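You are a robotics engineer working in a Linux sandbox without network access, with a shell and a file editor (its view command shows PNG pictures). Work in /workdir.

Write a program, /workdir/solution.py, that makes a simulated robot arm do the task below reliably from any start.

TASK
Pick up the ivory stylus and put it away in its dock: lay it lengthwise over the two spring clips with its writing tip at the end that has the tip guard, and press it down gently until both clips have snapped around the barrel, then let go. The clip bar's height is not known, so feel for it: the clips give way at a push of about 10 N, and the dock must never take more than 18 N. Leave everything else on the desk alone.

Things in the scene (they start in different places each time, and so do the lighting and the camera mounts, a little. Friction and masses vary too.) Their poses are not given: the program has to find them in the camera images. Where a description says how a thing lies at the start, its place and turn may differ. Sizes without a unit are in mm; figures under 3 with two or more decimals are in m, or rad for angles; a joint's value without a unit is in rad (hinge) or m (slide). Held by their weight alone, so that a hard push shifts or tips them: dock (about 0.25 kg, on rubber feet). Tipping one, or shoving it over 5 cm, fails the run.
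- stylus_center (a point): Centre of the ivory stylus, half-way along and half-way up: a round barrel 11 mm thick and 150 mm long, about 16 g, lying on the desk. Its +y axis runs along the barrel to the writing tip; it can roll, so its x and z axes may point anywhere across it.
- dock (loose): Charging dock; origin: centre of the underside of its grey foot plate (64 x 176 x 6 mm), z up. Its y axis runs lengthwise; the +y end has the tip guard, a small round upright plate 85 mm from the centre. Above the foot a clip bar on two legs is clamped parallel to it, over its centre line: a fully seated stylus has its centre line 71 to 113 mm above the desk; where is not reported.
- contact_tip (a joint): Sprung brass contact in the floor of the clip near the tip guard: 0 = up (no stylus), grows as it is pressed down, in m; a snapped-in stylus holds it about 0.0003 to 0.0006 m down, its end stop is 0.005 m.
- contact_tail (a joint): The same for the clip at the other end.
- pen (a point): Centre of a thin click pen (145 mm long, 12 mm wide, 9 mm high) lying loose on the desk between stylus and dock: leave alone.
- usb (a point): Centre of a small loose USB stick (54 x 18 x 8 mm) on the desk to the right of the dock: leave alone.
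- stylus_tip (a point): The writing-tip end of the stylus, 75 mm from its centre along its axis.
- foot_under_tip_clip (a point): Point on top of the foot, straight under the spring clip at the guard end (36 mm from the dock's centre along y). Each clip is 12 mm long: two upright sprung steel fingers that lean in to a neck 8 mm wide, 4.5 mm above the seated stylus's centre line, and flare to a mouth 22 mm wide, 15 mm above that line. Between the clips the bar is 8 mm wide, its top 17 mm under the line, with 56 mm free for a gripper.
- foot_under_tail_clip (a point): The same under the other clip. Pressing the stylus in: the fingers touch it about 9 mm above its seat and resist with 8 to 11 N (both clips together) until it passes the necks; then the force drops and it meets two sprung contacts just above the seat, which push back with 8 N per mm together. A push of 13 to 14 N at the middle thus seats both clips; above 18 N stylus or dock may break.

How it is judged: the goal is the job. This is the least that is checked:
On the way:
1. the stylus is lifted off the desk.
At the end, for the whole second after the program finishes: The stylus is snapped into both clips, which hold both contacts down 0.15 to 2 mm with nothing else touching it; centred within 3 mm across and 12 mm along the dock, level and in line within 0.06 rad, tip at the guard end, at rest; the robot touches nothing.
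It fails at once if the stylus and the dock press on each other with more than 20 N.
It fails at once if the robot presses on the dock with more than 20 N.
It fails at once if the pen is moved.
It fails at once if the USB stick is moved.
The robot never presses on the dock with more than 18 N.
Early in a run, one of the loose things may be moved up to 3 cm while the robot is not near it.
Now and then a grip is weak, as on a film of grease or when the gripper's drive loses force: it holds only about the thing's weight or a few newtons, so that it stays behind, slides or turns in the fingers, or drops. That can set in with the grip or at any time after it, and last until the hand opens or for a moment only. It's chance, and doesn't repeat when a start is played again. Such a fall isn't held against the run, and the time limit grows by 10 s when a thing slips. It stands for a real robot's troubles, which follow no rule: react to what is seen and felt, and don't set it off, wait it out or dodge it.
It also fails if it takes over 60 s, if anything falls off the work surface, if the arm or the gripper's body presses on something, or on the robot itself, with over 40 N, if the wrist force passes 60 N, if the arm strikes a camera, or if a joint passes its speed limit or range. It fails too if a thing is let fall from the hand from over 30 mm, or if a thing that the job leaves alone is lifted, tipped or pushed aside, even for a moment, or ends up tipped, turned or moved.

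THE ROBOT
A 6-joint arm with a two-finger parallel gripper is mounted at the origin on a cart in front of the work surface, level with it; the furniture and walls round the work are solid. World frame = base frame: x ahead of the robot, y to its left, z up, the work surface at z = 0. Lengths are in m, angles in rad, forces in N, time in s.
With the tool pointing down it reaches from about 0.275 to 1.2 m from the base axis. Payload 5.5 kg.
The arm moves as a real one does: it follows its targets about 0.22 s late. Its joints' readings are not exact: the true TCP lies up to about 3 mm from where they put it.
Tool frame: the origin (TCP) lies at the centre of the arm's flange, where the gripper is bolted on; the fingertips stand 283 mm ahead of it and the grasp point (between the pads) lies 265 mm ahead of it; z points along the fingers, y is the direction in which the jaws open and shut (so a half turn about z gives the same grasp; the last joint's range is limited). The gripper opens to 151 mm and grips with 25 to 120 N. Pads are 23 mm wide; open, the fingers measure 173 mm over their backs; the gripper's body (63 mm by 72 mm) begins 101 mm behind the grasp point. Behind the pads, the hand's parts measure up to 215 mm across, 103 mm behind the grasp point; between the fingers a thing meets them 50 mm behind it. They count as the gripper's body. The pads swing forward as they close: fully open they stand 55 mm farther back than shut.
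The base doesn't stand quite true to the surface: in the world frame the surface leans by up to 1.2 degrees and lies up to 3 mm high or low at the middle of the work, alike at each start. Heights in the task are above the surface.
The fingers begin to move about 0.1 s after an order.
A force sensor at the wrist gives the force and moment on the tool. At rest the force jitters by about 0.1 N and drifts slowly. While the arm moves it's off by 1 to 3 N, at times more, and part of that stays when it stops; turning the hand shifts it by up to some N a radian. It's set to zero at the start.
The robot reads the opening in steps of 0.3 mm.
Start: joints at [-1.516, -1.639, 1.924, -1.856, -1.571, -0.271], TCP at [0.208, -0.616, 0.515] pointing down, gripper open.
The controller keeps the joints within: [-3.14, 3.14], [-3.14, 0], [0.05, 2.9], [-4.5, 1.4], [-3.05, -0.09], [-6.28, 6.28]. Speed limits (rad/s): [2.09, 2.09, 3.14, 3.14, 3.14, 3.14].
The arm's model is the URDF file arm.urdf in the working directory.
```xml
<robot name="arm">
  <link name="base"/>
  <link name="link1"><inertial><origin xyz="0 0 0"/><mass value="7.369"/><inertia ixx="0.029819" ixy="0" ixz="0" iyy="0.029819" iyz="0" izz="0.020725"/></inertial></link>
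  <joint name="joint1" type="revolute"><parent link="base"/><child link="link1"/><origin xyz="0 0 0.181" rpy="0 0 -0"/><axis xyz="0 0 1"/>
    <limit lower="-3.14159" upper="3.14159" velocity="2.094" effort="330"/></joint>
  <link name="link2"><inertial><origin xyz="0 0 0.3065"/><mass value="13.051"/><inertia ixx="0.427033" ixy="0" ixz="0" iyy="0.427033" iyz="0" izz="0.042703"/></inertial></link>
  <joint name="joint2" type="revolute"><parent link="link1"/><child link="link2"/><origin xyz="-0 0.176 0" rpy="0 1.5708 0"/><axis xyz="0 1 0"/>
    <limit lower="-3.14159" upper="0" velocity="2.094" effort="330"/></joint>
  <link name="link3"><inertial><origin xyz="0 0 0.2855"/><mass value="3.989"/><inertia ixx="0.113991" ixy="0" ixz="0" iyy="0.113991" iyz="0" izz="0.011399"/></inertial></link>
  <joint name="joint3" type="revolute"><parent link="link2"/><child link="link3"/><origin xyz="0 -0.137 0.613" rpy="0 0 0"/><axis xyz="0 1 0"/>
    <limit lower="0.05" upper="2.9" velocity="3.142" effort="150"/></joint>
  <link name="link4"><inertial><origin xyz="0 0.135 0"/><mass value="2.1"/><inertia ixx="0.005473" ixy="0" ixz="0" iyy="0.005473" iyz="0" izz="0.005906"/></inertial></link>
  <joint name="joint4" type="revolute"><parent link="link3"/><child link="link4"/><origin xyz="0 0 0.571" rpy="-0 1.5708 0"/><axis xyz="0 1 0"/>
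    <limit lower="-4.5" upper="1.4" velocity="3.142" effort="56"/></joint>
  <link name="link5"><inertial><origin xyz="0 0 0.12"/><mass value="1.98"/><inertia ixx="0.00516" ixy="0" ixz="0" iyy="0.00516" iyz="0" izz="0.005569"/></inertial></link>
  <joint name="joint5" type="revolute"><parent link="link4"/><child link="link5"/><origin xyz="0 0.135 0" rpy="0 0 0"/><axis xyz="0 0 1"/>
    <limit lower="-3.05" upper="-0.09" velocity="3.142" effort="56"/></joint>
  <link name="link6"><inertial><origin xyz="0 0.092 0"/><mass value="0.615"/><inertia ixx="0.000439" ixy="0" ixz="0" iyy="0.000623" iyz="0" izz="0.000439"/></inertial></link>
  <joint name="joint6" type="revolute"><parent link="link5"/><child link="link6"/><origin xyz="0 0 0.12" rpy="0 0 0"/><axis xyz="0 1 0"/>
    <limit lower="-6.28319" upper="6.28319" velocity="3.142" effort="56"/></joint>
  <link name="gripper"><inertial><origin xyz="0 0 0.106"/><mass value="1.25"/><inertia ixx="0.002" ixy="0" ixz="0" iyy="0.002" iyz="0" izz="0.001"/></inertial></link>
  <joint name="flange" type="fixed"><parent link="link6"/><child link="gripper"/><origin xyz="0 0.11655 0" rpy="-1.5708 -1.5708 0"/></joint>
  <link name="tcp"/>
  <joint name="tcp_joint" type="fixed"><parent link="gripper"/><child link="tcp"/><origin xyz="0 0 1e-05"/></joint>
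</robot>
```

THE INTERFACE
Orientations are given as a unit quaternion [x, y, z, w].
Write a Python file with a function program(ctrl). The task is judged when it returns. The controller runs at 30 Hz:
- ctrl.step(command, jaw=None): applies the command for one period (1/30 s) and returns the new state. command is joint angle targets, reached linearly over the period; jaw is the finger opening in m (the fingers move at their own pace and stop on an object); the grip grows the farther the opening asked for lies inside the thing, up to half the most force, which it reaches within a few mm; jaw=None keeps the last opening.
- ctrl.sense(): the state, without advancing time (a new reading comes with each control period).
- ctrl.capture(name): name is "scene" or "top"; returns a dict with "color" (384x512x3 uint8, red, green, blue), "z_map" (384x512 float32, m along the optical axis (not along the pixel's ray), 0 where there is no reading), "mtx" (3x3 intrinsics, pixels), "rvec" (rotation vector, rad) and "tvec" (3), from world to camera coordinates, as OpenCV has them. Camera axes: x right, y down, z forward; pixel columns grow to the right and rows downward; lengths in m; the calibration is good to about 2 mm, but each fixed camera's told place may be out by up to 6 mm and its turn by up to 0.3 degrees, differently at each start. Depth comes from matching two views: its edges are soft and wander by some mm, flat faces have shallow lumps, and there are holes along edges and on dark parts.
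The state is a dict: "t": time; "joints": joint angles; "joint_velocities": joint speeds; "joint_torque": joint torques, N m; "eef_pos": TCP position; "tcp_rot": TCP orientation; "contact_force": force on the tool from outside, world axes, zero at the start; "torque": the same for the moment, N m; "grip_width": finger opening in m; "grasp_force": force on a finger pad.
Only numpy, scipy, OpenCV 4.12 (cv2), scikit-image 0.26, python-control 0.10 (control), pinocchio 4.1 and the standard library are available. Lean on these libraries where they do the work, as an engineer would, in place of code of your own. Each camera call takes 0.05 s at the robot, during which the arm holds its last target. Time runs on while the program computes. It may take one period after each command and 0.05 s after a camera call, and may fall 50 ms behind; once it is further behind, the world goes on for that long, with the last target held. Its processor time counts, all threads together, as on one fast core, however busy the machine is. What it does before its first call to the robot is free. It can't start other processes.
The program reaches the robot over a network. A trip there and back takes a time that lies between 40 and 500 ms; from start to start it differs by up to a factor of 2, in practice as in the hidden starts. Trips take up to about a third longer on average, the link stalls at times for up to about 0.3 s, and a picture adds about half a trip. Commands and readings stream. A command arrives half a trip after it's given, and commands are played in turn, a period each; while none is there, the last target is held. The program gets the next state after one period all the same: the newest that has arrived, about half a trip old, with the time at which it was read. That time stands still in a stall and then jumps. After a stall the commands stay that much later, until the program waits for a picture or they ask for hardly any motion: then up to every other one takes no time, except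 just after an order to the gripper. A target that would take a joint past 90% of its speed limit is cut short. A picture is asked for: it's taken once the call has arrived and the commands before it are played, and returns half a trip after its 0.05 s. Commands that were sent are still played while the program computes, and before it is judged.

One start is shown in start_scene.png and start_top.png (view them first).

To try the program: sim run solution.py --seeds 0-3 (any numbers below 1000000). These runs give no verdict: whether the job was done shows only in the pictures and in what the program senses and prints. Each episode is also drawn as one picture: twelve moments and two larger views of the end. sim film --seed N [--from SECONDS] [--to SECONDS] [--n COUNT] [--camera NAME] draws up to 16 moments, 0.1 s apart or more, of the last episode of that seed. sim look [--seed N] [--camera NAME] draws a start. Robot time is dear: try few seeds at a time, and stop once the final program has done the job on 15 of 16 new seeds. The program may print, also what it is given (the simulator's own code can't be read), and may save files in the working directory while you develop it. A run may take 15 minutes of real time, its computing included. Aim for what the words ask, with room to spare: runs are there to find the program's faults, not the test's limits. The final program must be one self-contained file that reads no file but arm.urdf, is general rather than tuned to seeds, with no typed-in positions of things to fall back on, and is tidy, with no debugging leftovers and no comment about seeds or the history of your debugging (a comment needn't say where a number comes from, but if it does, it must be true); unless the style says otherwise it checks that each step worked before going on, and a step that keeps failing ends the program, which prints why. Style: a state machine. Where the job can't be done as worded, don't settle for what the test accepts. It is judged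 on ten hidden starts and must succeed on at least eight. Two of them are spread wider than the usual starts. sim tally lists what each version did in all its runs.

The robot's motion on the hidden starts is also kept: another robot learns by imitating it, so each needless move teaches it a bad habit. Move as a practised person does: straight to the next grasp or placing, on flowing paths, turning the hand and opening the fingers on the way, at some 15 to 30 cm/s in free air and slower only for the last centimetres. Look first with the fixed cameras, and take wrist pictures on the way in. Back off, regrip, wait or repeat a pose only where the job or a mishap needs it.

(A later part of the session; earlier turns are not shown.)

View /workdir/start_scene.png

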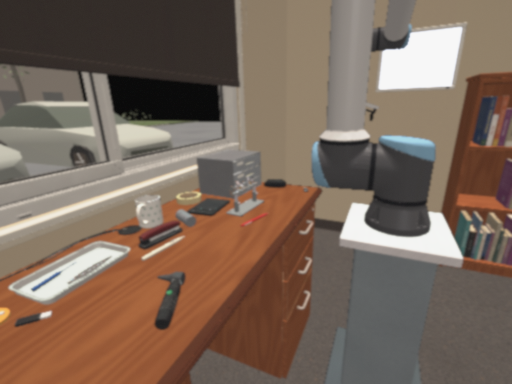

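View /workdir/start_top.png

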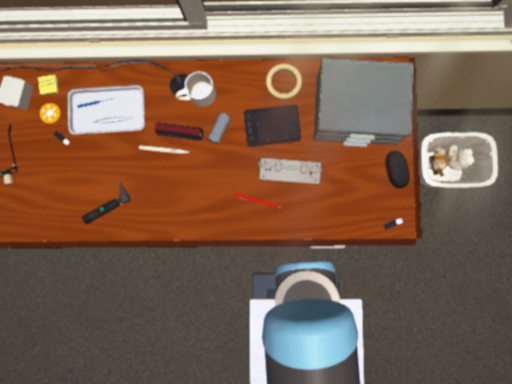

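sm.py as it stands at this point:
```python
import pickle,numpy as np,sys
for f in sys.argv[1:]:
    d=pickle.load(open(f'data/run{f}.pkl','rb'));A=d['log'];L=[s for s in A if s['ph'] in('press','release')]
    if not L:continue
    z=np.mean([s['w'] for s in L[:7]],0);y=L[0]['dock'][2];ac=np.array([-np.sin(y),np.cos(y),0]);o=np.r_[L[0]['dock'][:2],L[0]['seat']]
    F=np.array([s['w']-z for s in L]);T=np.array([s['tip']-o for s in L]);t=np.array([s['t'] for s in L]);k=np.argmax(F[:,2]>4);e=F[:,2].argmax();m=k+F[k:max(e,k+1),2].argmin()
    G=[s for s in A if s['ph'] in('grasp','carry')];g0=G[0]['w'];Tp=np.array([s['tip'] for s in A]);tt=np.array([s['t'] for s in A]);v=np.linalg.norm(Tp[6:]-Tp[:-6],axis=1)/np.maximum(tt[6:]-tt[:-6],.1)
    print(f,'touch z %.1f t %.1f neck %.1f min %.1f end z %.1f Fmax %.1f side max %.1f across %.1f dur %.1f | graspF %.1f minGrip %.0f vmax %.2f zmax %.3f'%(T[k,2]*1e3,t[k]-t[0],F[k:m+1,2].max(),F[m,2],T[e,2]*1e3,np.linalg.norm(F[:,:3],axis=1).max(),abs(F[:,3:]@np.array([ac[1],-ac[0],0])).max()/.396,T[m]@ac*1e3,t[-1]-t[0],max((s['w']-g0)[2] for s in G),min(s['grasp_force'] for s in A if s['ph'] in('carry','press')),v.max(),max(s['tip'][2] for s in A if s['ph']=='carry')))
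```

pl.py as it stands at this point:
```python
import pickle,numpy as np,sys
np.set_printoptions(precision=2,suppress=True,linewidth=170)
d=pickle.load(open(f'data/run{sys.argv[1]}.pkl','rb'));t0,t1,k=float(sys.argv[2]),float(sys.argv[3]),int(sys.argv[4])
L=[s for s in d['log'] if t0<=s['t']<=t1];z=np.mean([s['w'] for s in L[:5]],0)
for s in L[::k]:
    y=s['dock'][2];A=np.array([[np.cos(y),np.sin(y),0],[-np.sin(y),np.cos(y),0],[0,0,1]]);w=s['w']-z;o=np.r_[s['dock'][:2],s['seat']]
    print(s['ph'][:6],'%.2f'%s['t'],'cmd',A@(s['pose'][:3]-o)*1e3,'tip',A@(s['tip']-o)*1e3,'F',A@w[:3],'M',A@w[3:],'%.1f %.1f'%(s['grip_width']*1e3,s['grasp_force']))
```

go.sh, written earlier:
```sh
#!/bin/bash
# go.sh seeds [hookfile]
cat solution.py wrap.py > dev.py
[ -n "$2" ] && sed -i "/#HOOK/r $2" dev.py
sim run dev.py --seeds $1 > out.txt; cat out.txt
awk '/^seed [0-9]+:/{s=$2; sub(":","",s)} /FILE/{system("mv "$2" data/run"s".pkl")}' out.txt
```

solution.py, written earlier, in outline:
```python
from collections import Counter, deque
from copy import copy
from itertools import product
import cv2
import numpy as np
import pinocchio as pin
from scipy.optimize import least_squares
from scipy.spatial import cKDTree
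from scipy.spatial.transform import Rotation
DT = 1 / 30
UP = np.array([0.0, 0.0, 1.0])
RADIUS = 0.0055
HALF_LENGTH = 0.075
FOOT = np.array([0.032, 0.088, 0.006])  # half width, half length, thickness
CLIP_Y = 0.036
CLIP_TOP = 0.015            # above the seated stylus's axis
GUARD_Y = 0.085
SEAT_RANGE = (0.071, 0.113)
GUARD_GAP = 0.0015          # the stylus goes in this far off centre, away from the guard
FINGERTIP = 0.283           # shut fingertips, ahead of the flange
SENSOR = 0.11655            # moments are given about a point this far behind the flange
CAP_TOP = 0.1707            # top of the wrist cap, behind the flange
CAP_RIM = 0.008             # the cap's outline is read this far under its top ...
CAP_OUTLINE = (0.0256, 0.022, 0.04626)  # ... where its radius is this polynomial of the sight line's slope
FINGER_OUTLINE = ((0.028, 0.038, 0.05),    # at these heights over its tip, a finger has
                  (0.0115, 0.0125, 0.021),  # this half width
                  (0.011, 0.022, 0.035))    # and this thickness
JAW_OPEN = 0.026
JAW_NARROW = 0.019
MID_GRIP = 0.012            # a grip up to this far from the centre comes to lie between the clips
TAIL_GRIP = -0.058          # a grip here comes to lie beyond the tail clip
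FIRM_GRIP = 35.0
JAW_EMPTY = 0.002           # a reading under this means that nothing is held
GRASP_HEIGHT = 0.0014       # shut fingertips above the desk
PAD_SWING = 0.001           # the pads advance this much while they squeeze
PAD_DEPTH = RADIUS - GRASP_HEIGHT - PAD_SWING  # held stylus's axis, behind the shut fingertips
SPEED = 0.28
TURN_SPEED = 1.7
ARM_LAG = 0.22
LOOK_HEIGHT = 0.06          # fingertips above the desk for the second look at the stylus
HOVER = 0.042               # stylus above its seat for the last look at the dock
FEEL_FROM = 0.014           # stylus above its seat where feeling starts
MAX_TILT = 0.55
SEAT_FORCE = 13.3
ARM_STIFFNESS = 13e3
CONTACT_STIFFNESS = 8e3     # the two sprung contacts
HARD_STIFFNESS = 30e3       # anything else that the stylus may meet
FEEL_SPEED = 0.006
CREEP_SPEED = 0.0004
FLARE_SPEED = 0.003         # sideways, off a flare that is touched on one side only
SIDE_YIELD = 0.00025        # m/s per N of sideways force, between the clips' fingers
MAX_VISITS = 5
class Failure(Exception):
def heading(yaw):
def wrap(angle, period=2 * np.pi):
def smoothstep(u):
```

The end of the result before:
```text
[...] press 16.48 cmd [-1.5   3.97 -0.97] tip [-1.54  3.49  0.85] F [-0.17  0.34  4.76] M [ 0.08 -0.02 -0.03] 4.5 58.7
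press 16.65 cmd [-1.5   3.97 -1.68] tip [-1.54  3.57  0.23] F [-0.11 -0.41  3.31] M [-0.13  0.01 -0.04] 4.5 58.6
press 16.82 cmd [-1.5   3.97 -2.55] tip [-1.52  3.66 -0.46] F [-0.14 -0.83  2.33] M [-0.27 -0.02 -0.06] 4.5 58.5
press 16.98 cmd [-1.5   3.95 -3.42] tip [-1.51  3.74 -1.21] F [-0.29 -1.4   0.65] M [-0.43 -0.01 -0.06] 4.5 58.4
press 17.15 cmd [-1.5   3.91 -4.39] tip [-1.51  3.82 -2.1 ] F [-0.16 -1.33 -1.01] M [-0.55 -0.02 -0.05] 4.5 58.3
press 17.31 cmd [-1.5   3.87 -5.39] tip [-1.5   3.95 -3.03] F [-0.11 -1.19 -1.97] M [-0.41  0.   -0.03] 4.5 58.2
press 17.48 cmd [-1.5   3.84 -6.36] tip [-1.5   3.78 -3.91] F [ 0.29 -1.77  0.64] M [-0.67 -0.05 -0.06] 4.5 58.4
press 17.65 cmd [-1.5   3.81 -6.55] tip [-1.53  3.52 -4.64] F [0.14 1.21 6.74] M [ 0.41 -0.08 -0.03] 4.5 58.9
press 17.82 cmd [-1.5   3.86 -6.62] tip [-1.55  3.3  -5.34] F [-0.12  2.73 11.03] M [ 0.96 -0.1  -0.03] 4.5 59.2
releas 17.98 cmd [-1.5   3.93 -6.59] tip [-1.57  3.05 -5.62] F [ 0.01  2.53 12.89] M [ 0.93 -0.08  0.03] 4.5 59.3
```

```bash
cd /workdir; cat > an7.py <<'E'
import pickle,sys,numpy as np,cv2
from solution import *
np.set_printoptions(precision=2,suppress=True,linewidth=160)
class C:
    def __init__(s,d):s.d=d
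    def capture(s,n):return [p for p in s.d['pics'] if p[0]==n][0][2]
    def sense(s):return s.d['pics'][0][3]
truth={2:.6,119:-1.1,103:.5,108:-.3,109:.8,124:2.2,106:1.1,125:1.2,10:1.1,13:3.8}
for f,tr in truth.items():
    d=pickle.load(open(f'data/run{f}.pkl','rb'));j=Job(C(d));j.survey();P=d['pics'];L=[s for s in d['log'] if s['ph']=='press'];tip=L[1]['tip'];dock=L[0]['dock']
    s=View(j.cameras['scene'],[p for p in P if p[0]=='scene' and p[1]=='carry'][-1][2]);bg=P[1][2]['color'].astype('f4')
    r=tip-s.camera.pos;side=np.array([-r[1],r[0],0]);side/=np.linalg.norm(side);xs=np.arange(-.06,.06,.0005);zs=np.arange(.016,.21,.003)
    g=tip+xs[None,:,None]*side+zs[:,None,None]*UP;D=np.linalg.norm(s.sample(s.colour-bg,g),axis=2);mid=[]
    for row in D:
        e=[]
        for w in(row,row[::-1]):
            k=np.argmax(w>25);top=w[k:k+14].max();k=np.argmax(w>top/2);e.append(k if top>40 and k>0 else np.nan)
        mid.append((e[0]-e[1])/2*.5-.25)
    mid=np.array(mid);c=side@axes(dock[2])[:,1];o=np.array([np.nanmedian(mid[(zs>a)&(zs<b)]) for a,b in((0,.04),(.05,.11),(.12,.145),(.15,.21),(0,1))])
    print(f,tr,'c %.2f'%c,-o*c,'n',np.isfinite(mid).sum(),'nx %.1f'%(j.arm.to_world[0,2]*1e3))
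E
python an7.py 2>&1 | grep -v -i warn
```

```text
  mid=np.array(mid);c=side@axes(dock[2])[:,1];o=np.array([np.nanmedian(mid[(zs>a)&(zs<b)]) for a,b in((0,.04),(.05,.11),(.12,.145),(.15,.21),(0,1))])
2 0.6 c -0.73 [ 0.18 -0.36  0.    0.45  0.18] n 63 nx -0.3
119 -1.1 c -0.77 [-1.34 -0.19  0.86  0.19 -0.19] n 57 nx 4.2
103 0.5 c -0.97 [nan nan nan nan nan] n 0 nx -1.5
108 -0.3 c -0.87 [0.   0.22 0.65 2.4  0.44] n 58 nx 3.7
109 0.8 c -0.89 [1.33 0.   0.55 2.99 0.89] n 59 nx 0.9
124 2.2 c -0.96 [2.77 9.14 1.92 3.13 3.13] n 23 nx -1.9
106 1.1 c -0.92 [2.29 0.69  nan 2.06 2.06] n 24 nx 1.6
125 1.2 c -0.83 [1.03 1.65 3.31 1.45 1.65] n 57 nx 1.1
10 1.1 c -0.79 [1.38 0.59  nan 1.57 1.38] n 26 nx 0.5
13 3.8 c -0.83 [1.86 0.62  nan 2.69 1.86] n 25 nx -2.1
```

```bash
cd /workdir; for m in "none 12" "side-0.002 13" "tilt0.3 14" "side-0.0023 2"; do set -- $m; echo $1 > mode.txt; echo "== $1"; ./go.sh $2 h2.txt | grep -v -e FILE -e drawn -e sight; python sm.py $2; done; sim tally | tail -2; python pl.py 13 10.9 20 5 | sed -n 10,45p;  python pl.py 2 11.5 20 5 | sed -n 10,45p
```

```text
== none
seed 12: ran (21.5 s, 0.33 s of it while the program computed)
  peaks (forces smoothed over 0.04 s; joint_speed as a share of its limit): {'wrist_N': 13.35, 'joint_speed': 0.57}
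  printed:
      0.0 s  survey
      0.6 s  reach
            grip (0.04, 0.026)
      5.4 s  grasp
      7.3 s  carry
            raised -0.012 q0.60
     11.0 s  press
     12.1 s  push_home
     19.0 s  push: seated
     19.0 s  withdraw
            raised -0.009 q0.88
     20.1 s  the stylus is seated in its dock
1 run
12 touch z 38.7 t 0.0 neck 0.1 min -0.1 end z 35.7 Fmax 1.0 side max 0.1 across 0.1 dur 1.0 | graspF 6.4 minGrip 54 vmax 0.28 zmax 0.134
== side-0.002
seed 13: ran (22.81 s, 0.29 s of it while the program computed)
  peaks (forces smoothed over 0.04 s; joint_speed as a share of its limit): {'wrist_N': 15.7, 'joint_speed': 0.41}
  printed:
      0.0 s  survey
      0.8 s  reach
      6.0 s  the dock has moved
            grip (0.0, 0.026)
      6.1 s  grasp
      7.8 s  carry
            raised 0.000 q0.64
     10.9 s  press
     14.8 s  press: caught
     19.8 s  press: seated
     19.8 s  release
     20.2 s  withdraw
            raised -0.005 q0.71
     21.4 s  the stylus is seated in its dock
1 run
13 touch z 7.3 t 3.4 neck 5.5 min 5.5 end z 6.8 Fmax 16.0 side max 4.7 across 0.3 dur 9.3 | graspF 6.4 minGrip 54 vmax 0.28 zmax 0.129
== tilt0.3
seed 14: ran (26.87 s, 0.38 s of it while the program computed)
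  peaks (forces smoothed over 0.04 s; joint_speed as a share of its limit): {'wrist_N': 13.24, 'joint_speed': 0.39}
  printed:
      0.0 s  survey
      0.7 s  reach
      5.8 s  the dock has moved
            grip (0.0, 0.026)
      5.8 s  grasp
      7.9 s  carry
            raised -0.193 q0.53
     11.8 s  the stylus has turned -0.19 rad in the fingers
     11.8 s  press
     16.8 s  press: slid
     16.8 s  push_home
     24.4 s  push: seated
     24.4 s  withdraw
            raised 0.049 q0.91
     25.5 s  the stylus is seated in its dock
1 run
14 touch z 4.6 t 3.1 neck 4.4 min 4.4 end z -1.0 Fmax 9.3 side max 2.1 across 0.2 dur 4.9 | graspF 6.5 minGrip 50 vmax 0.28 zmax 0.152
== side-0.0023
seed 2: ran (22.11 s, 0.26 s of it while the program computed)
  peaks (forces smoothed over 0.04 s; joint_speed as a share of its limit): {'wrist_N': 16.83, 'joint_speed': 0.35}
  printed:
      0.0 s  survey
      0.8 s  reach
      5.9 s  the dock has moved
            grip (0.0, 0.026)
      5.9 s  grasp
      7.6 s  carry
            raised 0.007 q0.68
     11.3 s  press
     13.9 s  press: caught
     18.9 s  press: seated
     18.9 s  release
     19.4 s  withdraw
            raised -0.014 q0.70
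     20.7 s  the stylus is seated in its dock
1 run
2 touch z 8.7 t 2.2 neck 4.2 min 4.2 end z 8.3 Fmax 17.3 side max 5.0 across -2.4 dur 8.1 | graspF 11.4 minGrip 49 vmax 0.27 zmax 0.150
version 8, dev.py: 4 runs, on seeds 2,12-14; peak wrist force 17 N, highest fall 4 mm, largest shift of a thing to be left alone 0 mm
The program as it stands hasn't run.
press 12.43 cmd [-1.5 -1.1 10.9] tip [-1.5  -1.85 10.95] F [-0.12  2.11  1.49] M [ 0.75  0.03 -0.02] 4.5 58.2
press 12.60 cmd [-1.5 -0.6 10.9] tip [-1.52 -1.6  10.86] F [-0.12  1.83  1.36] M [ 0.7   0.06 -0.04] 4.5 58.2
press 12.76 cmd [-1.5 -0.1 10.9] tip [-1.53 -1.23 10.86] F [-0.34  1.28  0.86] M [ 0.45  0.11 -0.02] 4.5 58.1
press 12.93 cmd [-1.5  0.3 10.7] tip [-1.5  -0.79 10.88] F [-0.08  0.08  0.36] M [ 0.04 -0.01  0.01] 4.5 58.0
press 13.10 cmd [-1.5  0.3  9.7] tip [-1.5  -0.3  10.89] F [-0.25 -0.03  0.16] M [ 0.   -0.01  0.01] 4.5 58.0
press 13.27 cmd [-1.5  0.3  9.4] tip [-1.5   0.1  10.74] F [-0.29  0.42  0.42] M [-0.   -0.01 -0.01] 4.5 58.0
press 13.43 cmd [-1.5   0.3   8.89] tip [-1.5   0.26 10.07] F [-0.49  0.1   0.04] M [ 0.01 -0.01  0.  ] 4.5 58.0
press 13.60 cmd [-1.5   0.3   8.28] tip [-1.5   0.31  9.56] F [-0.2   0.19  0.22] M [ 0.01 -0.01  0.02] 4.5 58.0
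press 13.77 cmd [-1.5   0.3   7.84] tip [-1.5   0.31  9.09] F [-0.1  -0.06  0.31] M [ 0.02 -0.   -0.01] 4.5 58.0
press 13.93 cmd [-1.5   0.3   7.28] tip [-1.5   0.31  8.52] F [-0.41  0.06  0.17] M [ 0.02 -0.02 -0.  ] 4.5 58.0
press 14.09 cmd [-1.5   0.3   6.78] tip [-1.5   0.34  8.04] F [-0.26  0.96  0.57] M [ 0.2   0.02 -0.01] 4.5 58.1
press 14.27 cmd [-1.5  0.6  6.6] tip [-1.5   0.38  7.49] F [-0.27  1.33  1.76] M [ 0.54  0.03 -0.03] 4.5 58.2
press 14.43 cmd [-1.5   0.94  6.2 ] tip [-1.52  0.18  7.21] F [0.06 3.48 8.14] M [ 1.41 -0.04 -0.  ] 4.5 58.7
press 14.60 cmd [-1.5   1.08  5.99] tip [-1.54  0.2   7.11] F [0.23 3.57 9.69] M [ 1.5  -0.07 -0.02] 4.5 58.9
press 14.77 cmd [-1.5   1.22  5.92] tip [-1.55  0.27  7.01] F [ 0.22  3.72 12.7 ] M [ 1.45 -0.08 -0.04] 4.5 59.1
press 14.93 cmd [-1.5   2.25  7.16] tip [-1.56  0.33  6.87] F [ 0.09  4.52 14.8 ] M [ 1.73 -0.08 -0.03] 4.5 59.3
press 15.09 cmd [-1.5   3.25  8.41] tip [-1.57  0.41  6.82] F [ 0.12  4.5  15.41] M [ 1.81 -0.09 -0.01] 4.5 59.4
press 15.27 cmd [-1.5   3.25  8.41] tip [-1.53  1.66  7.01] F [-0.26  0.09  0.14] M [ 0.04  0.   -0.  ] 4.5 58.2
press 15.43 cmd [-1.5   3.25  7.41] tip [-1.5   2.82  7.91] F [-0.15 -0.    0.1 ] M [ 0.01 -0.01  0.  ] 4.5 58.2
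press 15.59 cmd [-1.5   3.25  6.77] tip [-1.5   3.13  8.22] F [-0.24  0.03  0.11] M [ 0.01 -0.    0.01] 4.5 58.2
press 15.77 cmd [-1.5   3.25  6.48] tip [-1.5   3.22  7.69] F [-0.21 -0.12  0.14] M [ 0.01 -0.01 -0.  ] 4.5 58.2
press 15.93 cmd [-1.5   3.25  5.79] tip [-1.5   3.26  7.05] F [-0.18 -0.08 -0.09] M [-0.01 -0.   -0.01] 4.5 58.2
press 16.10 cmd [-1.5   3.25  5.33] tip [-1.5   3.25  6.62] F [-0.05 -0.14  0.1 ] M [ 0.01 -0.   -0.01] 4.5 58.2
press 16.27 cmd [-1.5   3.25  4.82] tip [-1.5   3.26  6.06] F [-0.25  0.05  0.05] M [ 0.02  0.01 -0.01] 4.5 58.2
press 16.43 cmd [-1.5   3.25  4.27] tip [-1.5   3.26  5.54] F [-0.25  0.13  0.18] M [ 0.05 -0.    0.  ] 4.5 58.2
press 16.60 cmd [-1.5   3.25  3.91] tip [-1.51  3.15  5.16] F [0.12 1.17 3.44] M [ 0.41 -0.03 -0.08] 4.5 58.4
press 16.76 cmd [-1.5   3.29  3.6 ] tip [-1.52  3.05  4.77] F [-0.09  1.78  5.76] M [ 0.77 -0.04 -0.08] 4.5 58.7
press 16.93 cmd [-1.5   3.37  3.36] tip [-1.53  2.92  4.46] F [-0.17  2.15  7.89] M [ 0.96 -0.08 -0.05] 4.5 58.8
press 17.10 cmd [-1.5   3.45  3.11] tip [-1.54  2.86  4.21] F [-0.07  2.48  8.34] M [ 0.92 -0.08 -0.04] 4.5 58.8
press 17.27 cmd [-1.5   3.54  2.9 ] tip [-1.55  2.86  3.97] F [0.28 2.27 8.82] M [ 0.86 -0.06 -0.04] 4.5 58.9
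press 17.43 cmd [-1.5   3.61  2.22] tip [-1.55  2.91  3.75] F [-0.11  1.8   8.6 ] M [ 0.74 -0.04 -0.02] 4.5 58.9
press 17.60 cmd [-1.5   3.68  2.01] tip [-1.56  2.96  3.47] F [-0.14  1.53  8.37] M [ 0.64 -0.04 -0.03] 4.5 58.8
press 17.77 cmd [-1.5   3.73  1.54] tip [-1.56  3.04  2.99] F [-0.33  1.26  7.98] M [ 0.49 -0.03 -0.02] 4.5 58.8
press 17.93 cmd [-1.5   3.76  1.02] tip [-1.56  3.11  2.62] F [-0.32  1.14  7.13] M [ 0.34 -0.02 -0.02] 4.5 58.7
press 18.10 cmd [-1.5   3.78  0.56] tip [-1.55  3.19  2.19] F [-0.15  0.49  6.33] M [ 0.2  -0.03 -0.04] 4.5 58.7
press 18.26 cmd [-1.5   3.79 -0.07] tip [-1.55  3.26  1.69] F [-0.36 -0.02  5.32] M [ 0.06 -0.03 -0.04] 4.5 58.6
press 13.01 cmd [-1.5  -2.3   9.21] tip [-1.5  -2.29 10.41] F [ 0.08 -0.04 -0.1 ] M [ 0.    0.01 -0.01] 4.5 58.2
press 13.18 cmd [-1.5  -2.3   8.57] tip [-1.5  -2.28  9.82] F [-0.16 -0.05  0.02] M [0.01 0.01 0.  ] 4.5 58.2
press 13.34 cmd [-1.5  -2.3   8.08] tip [-1.5  -2.29  9.35] F [-0.18 -0.08  0.07] M [ 0.01  0.01 -0.  ] 4.5 58.2
press 13.51 cmd [-1.5  -2.3   7.57] tip [-1.5  -2.3   8.81] F [0.15 0.51 1.63] M [ 0.2  -0.   -0.01] 4.5 58.3
press 13.68 cmd [-1.5  -2.27  7.37] tip [-1.53 -2.5   8.57] F [0.37 2.92 8.02] M [ 1.19 -0.18 -0.  ] 4.5 58.9
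press 13.84 cmd [-1.5  -2.15  7.3 ] tip [-1.56 -2.79  8.42] F [ 0.67  4.12 12.7 ] M [ 1.66 -0.24 -0.01] 4.5 59.4
press 14.01 cmd [-1.5  -1.11  8.54] tip [-1.58 -2.96  8.35] F [ 0.83  4.85 15.59] M [ 1.91 -0.35 -0.03] 4.5 59.6
press 14.18 cmd [-1.5  -0.11  9.79] tip [-1.6  -2.93  8.32] F [ 0.97  4.83 15.98] M [ 1.9  -0.36 -0.01] 4.5 59.7
press 14.34 cmd [-1.5  -0.11  9.79] tip [-1.57 -1.69  8.58] F [ 0.28 -0.03 -0.15] M [0.04 0.03 0.  ] 4.5 58.5
press 14.51 cmd [-1.5  -0.11  8.99] tip [-1.5  -0.53  9.32] F [-0.02  0.01 -0.11] M [ 0.   -0.01 -0.  ] 4.5 58.5
press 14.68 cmd [-1.5  -0.11  8.2 ] tip [-1.5  -0.21  9.63] F [ 0.16 -0.01 -0.19] M [ 0.    0.02 -0.01] 4.5 58.5
press 14.83 cmd [-1.5  -0.11  7.95] tip [-1.5  -0.14  9.22] F [ 0.    0.04 -0.04] M [ 0.01 -0.01 -0.  ] 4.5 58.4
press 15.01 cmd [-1.5  -0.11  7.27] tip [-1.49 -0.1   8.5 ] F [ 0.09 -0.02 -0.02] M [ 0.01 -0.01  0.01] 4.5 58.4
press 15.18 cmd [-1.5  -0.11  6.78] tip [-1.49 -0.1   8.07] F [ 0.25  0.24 -0.23] M [ 0.01 -0.01 -0.01] 4.5 58.4
press 15.34 cmd [-1.5  -0.11  6.28] tip [-1.49 -0.1   7.51] F [0.09 0.02 0.01] M [-0.  0. -0.] 4.5 58.4
press 15.51 cmd [-1.5  -0.11  5.74] tip [-1.5  -0.08  6.98] F [0.26 1.39 1.78] M [ 0.48  0.03 -0.03] 4.5 58.6
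press 15.68 cmd [-1.5   0.29  5.66] tip [-1.51 -0.06  6.5 ] F [0.37 2.24 3.91] M [ 0.93 -0.01 -0.01] 4.5 58.8
press 15.84 cmd [-1.5   0.46  5.08] tip [-1.54 -0.21  6.2 ] F [0.12 2.85 6.22] M [ 1.12 -0.04  0.02] 4.5 58.9
press 16.01 cmd [-1.5   0.57  4.82] tip [-1.57 -0.01  5.99] F [0.02 2.77 6.74] M [1.09 0.03 0.  ] 4.5 58.9
press 16.18 cmd [-1.5   0.67  4.64] tip [-1.58  0.01  5.74] F [0.2  2.27 7.95] M [ 0.83 -0.02  0.01] 4.5 59.0
press 16.34 cmd [-1.5   0.74  4.4 ] tip [-1.59  0.05  5.49] F [-0.06  1.81  8.46] M [ 0.72 -0.04  0.01] 4.5 59.1
press 16.51 cmd [-1.5   0.8   3.77] tip [-1.59  0.11  5.28] F [0.15 1.42 8.54] M [ 0.59 -0.03 -0.02] 4.5 59.1
press 16.68 cmd [-1.5   0.85  3.5 ] tip [-1.6   0.17  5.06] F [-0.05  1.41  8.25] M [ 0.52 -0.03 -0.  ] 4.5 59.1
press 16.84 cmd [-1.5   0.89  3.13] tip [-1.6   0.22  4.61] F [-0.1   1.01  7.63] M [ 0.39 -0.01 -0.01] 4.5 59.0
press 17.01 cmd [-1.5   0.91  2.57] tip [-1.6   0.3   4.19] F [0.03 0.66 7.07] M [ 0.29  0.   -0.  ] 4.5 59.0
press 17.18 cmd [-1.5   0.93  2.1 ] tip [-1.59  0.35  3.79] F [-0.25  0.52  6.53] M [0.19 0.01 0.  ] 4.5 59.0
press 17.34 cmd [-1.5   0.93  1.51] tip [-1.59  0.42  3.24] F [0.07 0.13 5.43] M [0.05 0.   0.02] 4.5 58.8
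press 17.50 cmd [-1.5   0.93  0.77] tip [-1.57  0.5   2.71] F [-0.12 -0.52  3.78] M [-0.13  0.01 -0.  ] 4.5 58.8
press 17.68 cmd [-1.5   0.93  0.07] tip [-1.56  0.56  2.06] F [-0.09 -0.66  2.79] M [-0.25  0.01 -0.01] 4.5 58.7
press 17.84 cmd [-1.5   0.91 -0.83] tip [-1.54  0.64  1.28] F [ 0.05 -0.98  1.44] M [-0.41 -0.01  0.01] 4.5 58.6
press 18.01 cmd [-1.5   0.87 -1.81] tip [-1.52  0.73  0.46] F [-0.14 -1.13 -0.04] M [-0.48  0.01  0.01] 4.5 58.5
press 18.18 cmd [-1.5   0.84 -2.81] tip [-1.49  0.89 -0.53] F [-0.21 -1.16 -1.51] M [-0.34  0.01 -0.  ] 4.5 58.4
press 18.34 cmd [-1.5   0.82 -3.81] tip [-1.47  0.98 -1.56] F [ 0.17 -1.11 -1.83] M [-0.32  0.01 -0.  ] 4.5 58.3
press 18.51 cmd [-1.5   0.78 -4.52] tip [-1.49  0.59 -2.25] F [ 0.73 -1.22  1.94] M [-0.46 -0.16  0.01] 4.5 58.7
press 18.68 cmd [-1.5   0.77 -4.66] tip [-1.53  0.4  -2.98] F [0.67 1.65 8.34] M [ 0.7  -0.31 -0.01] 4.5 59.2
press 18.84 cmd [-1.5   0.83 -4.73] tip [-1.57  0.14 -3.51] F [ 0.86  2.3  11.58] M [ 0.99 -0.28 -0.02] 4.5 59.4
```

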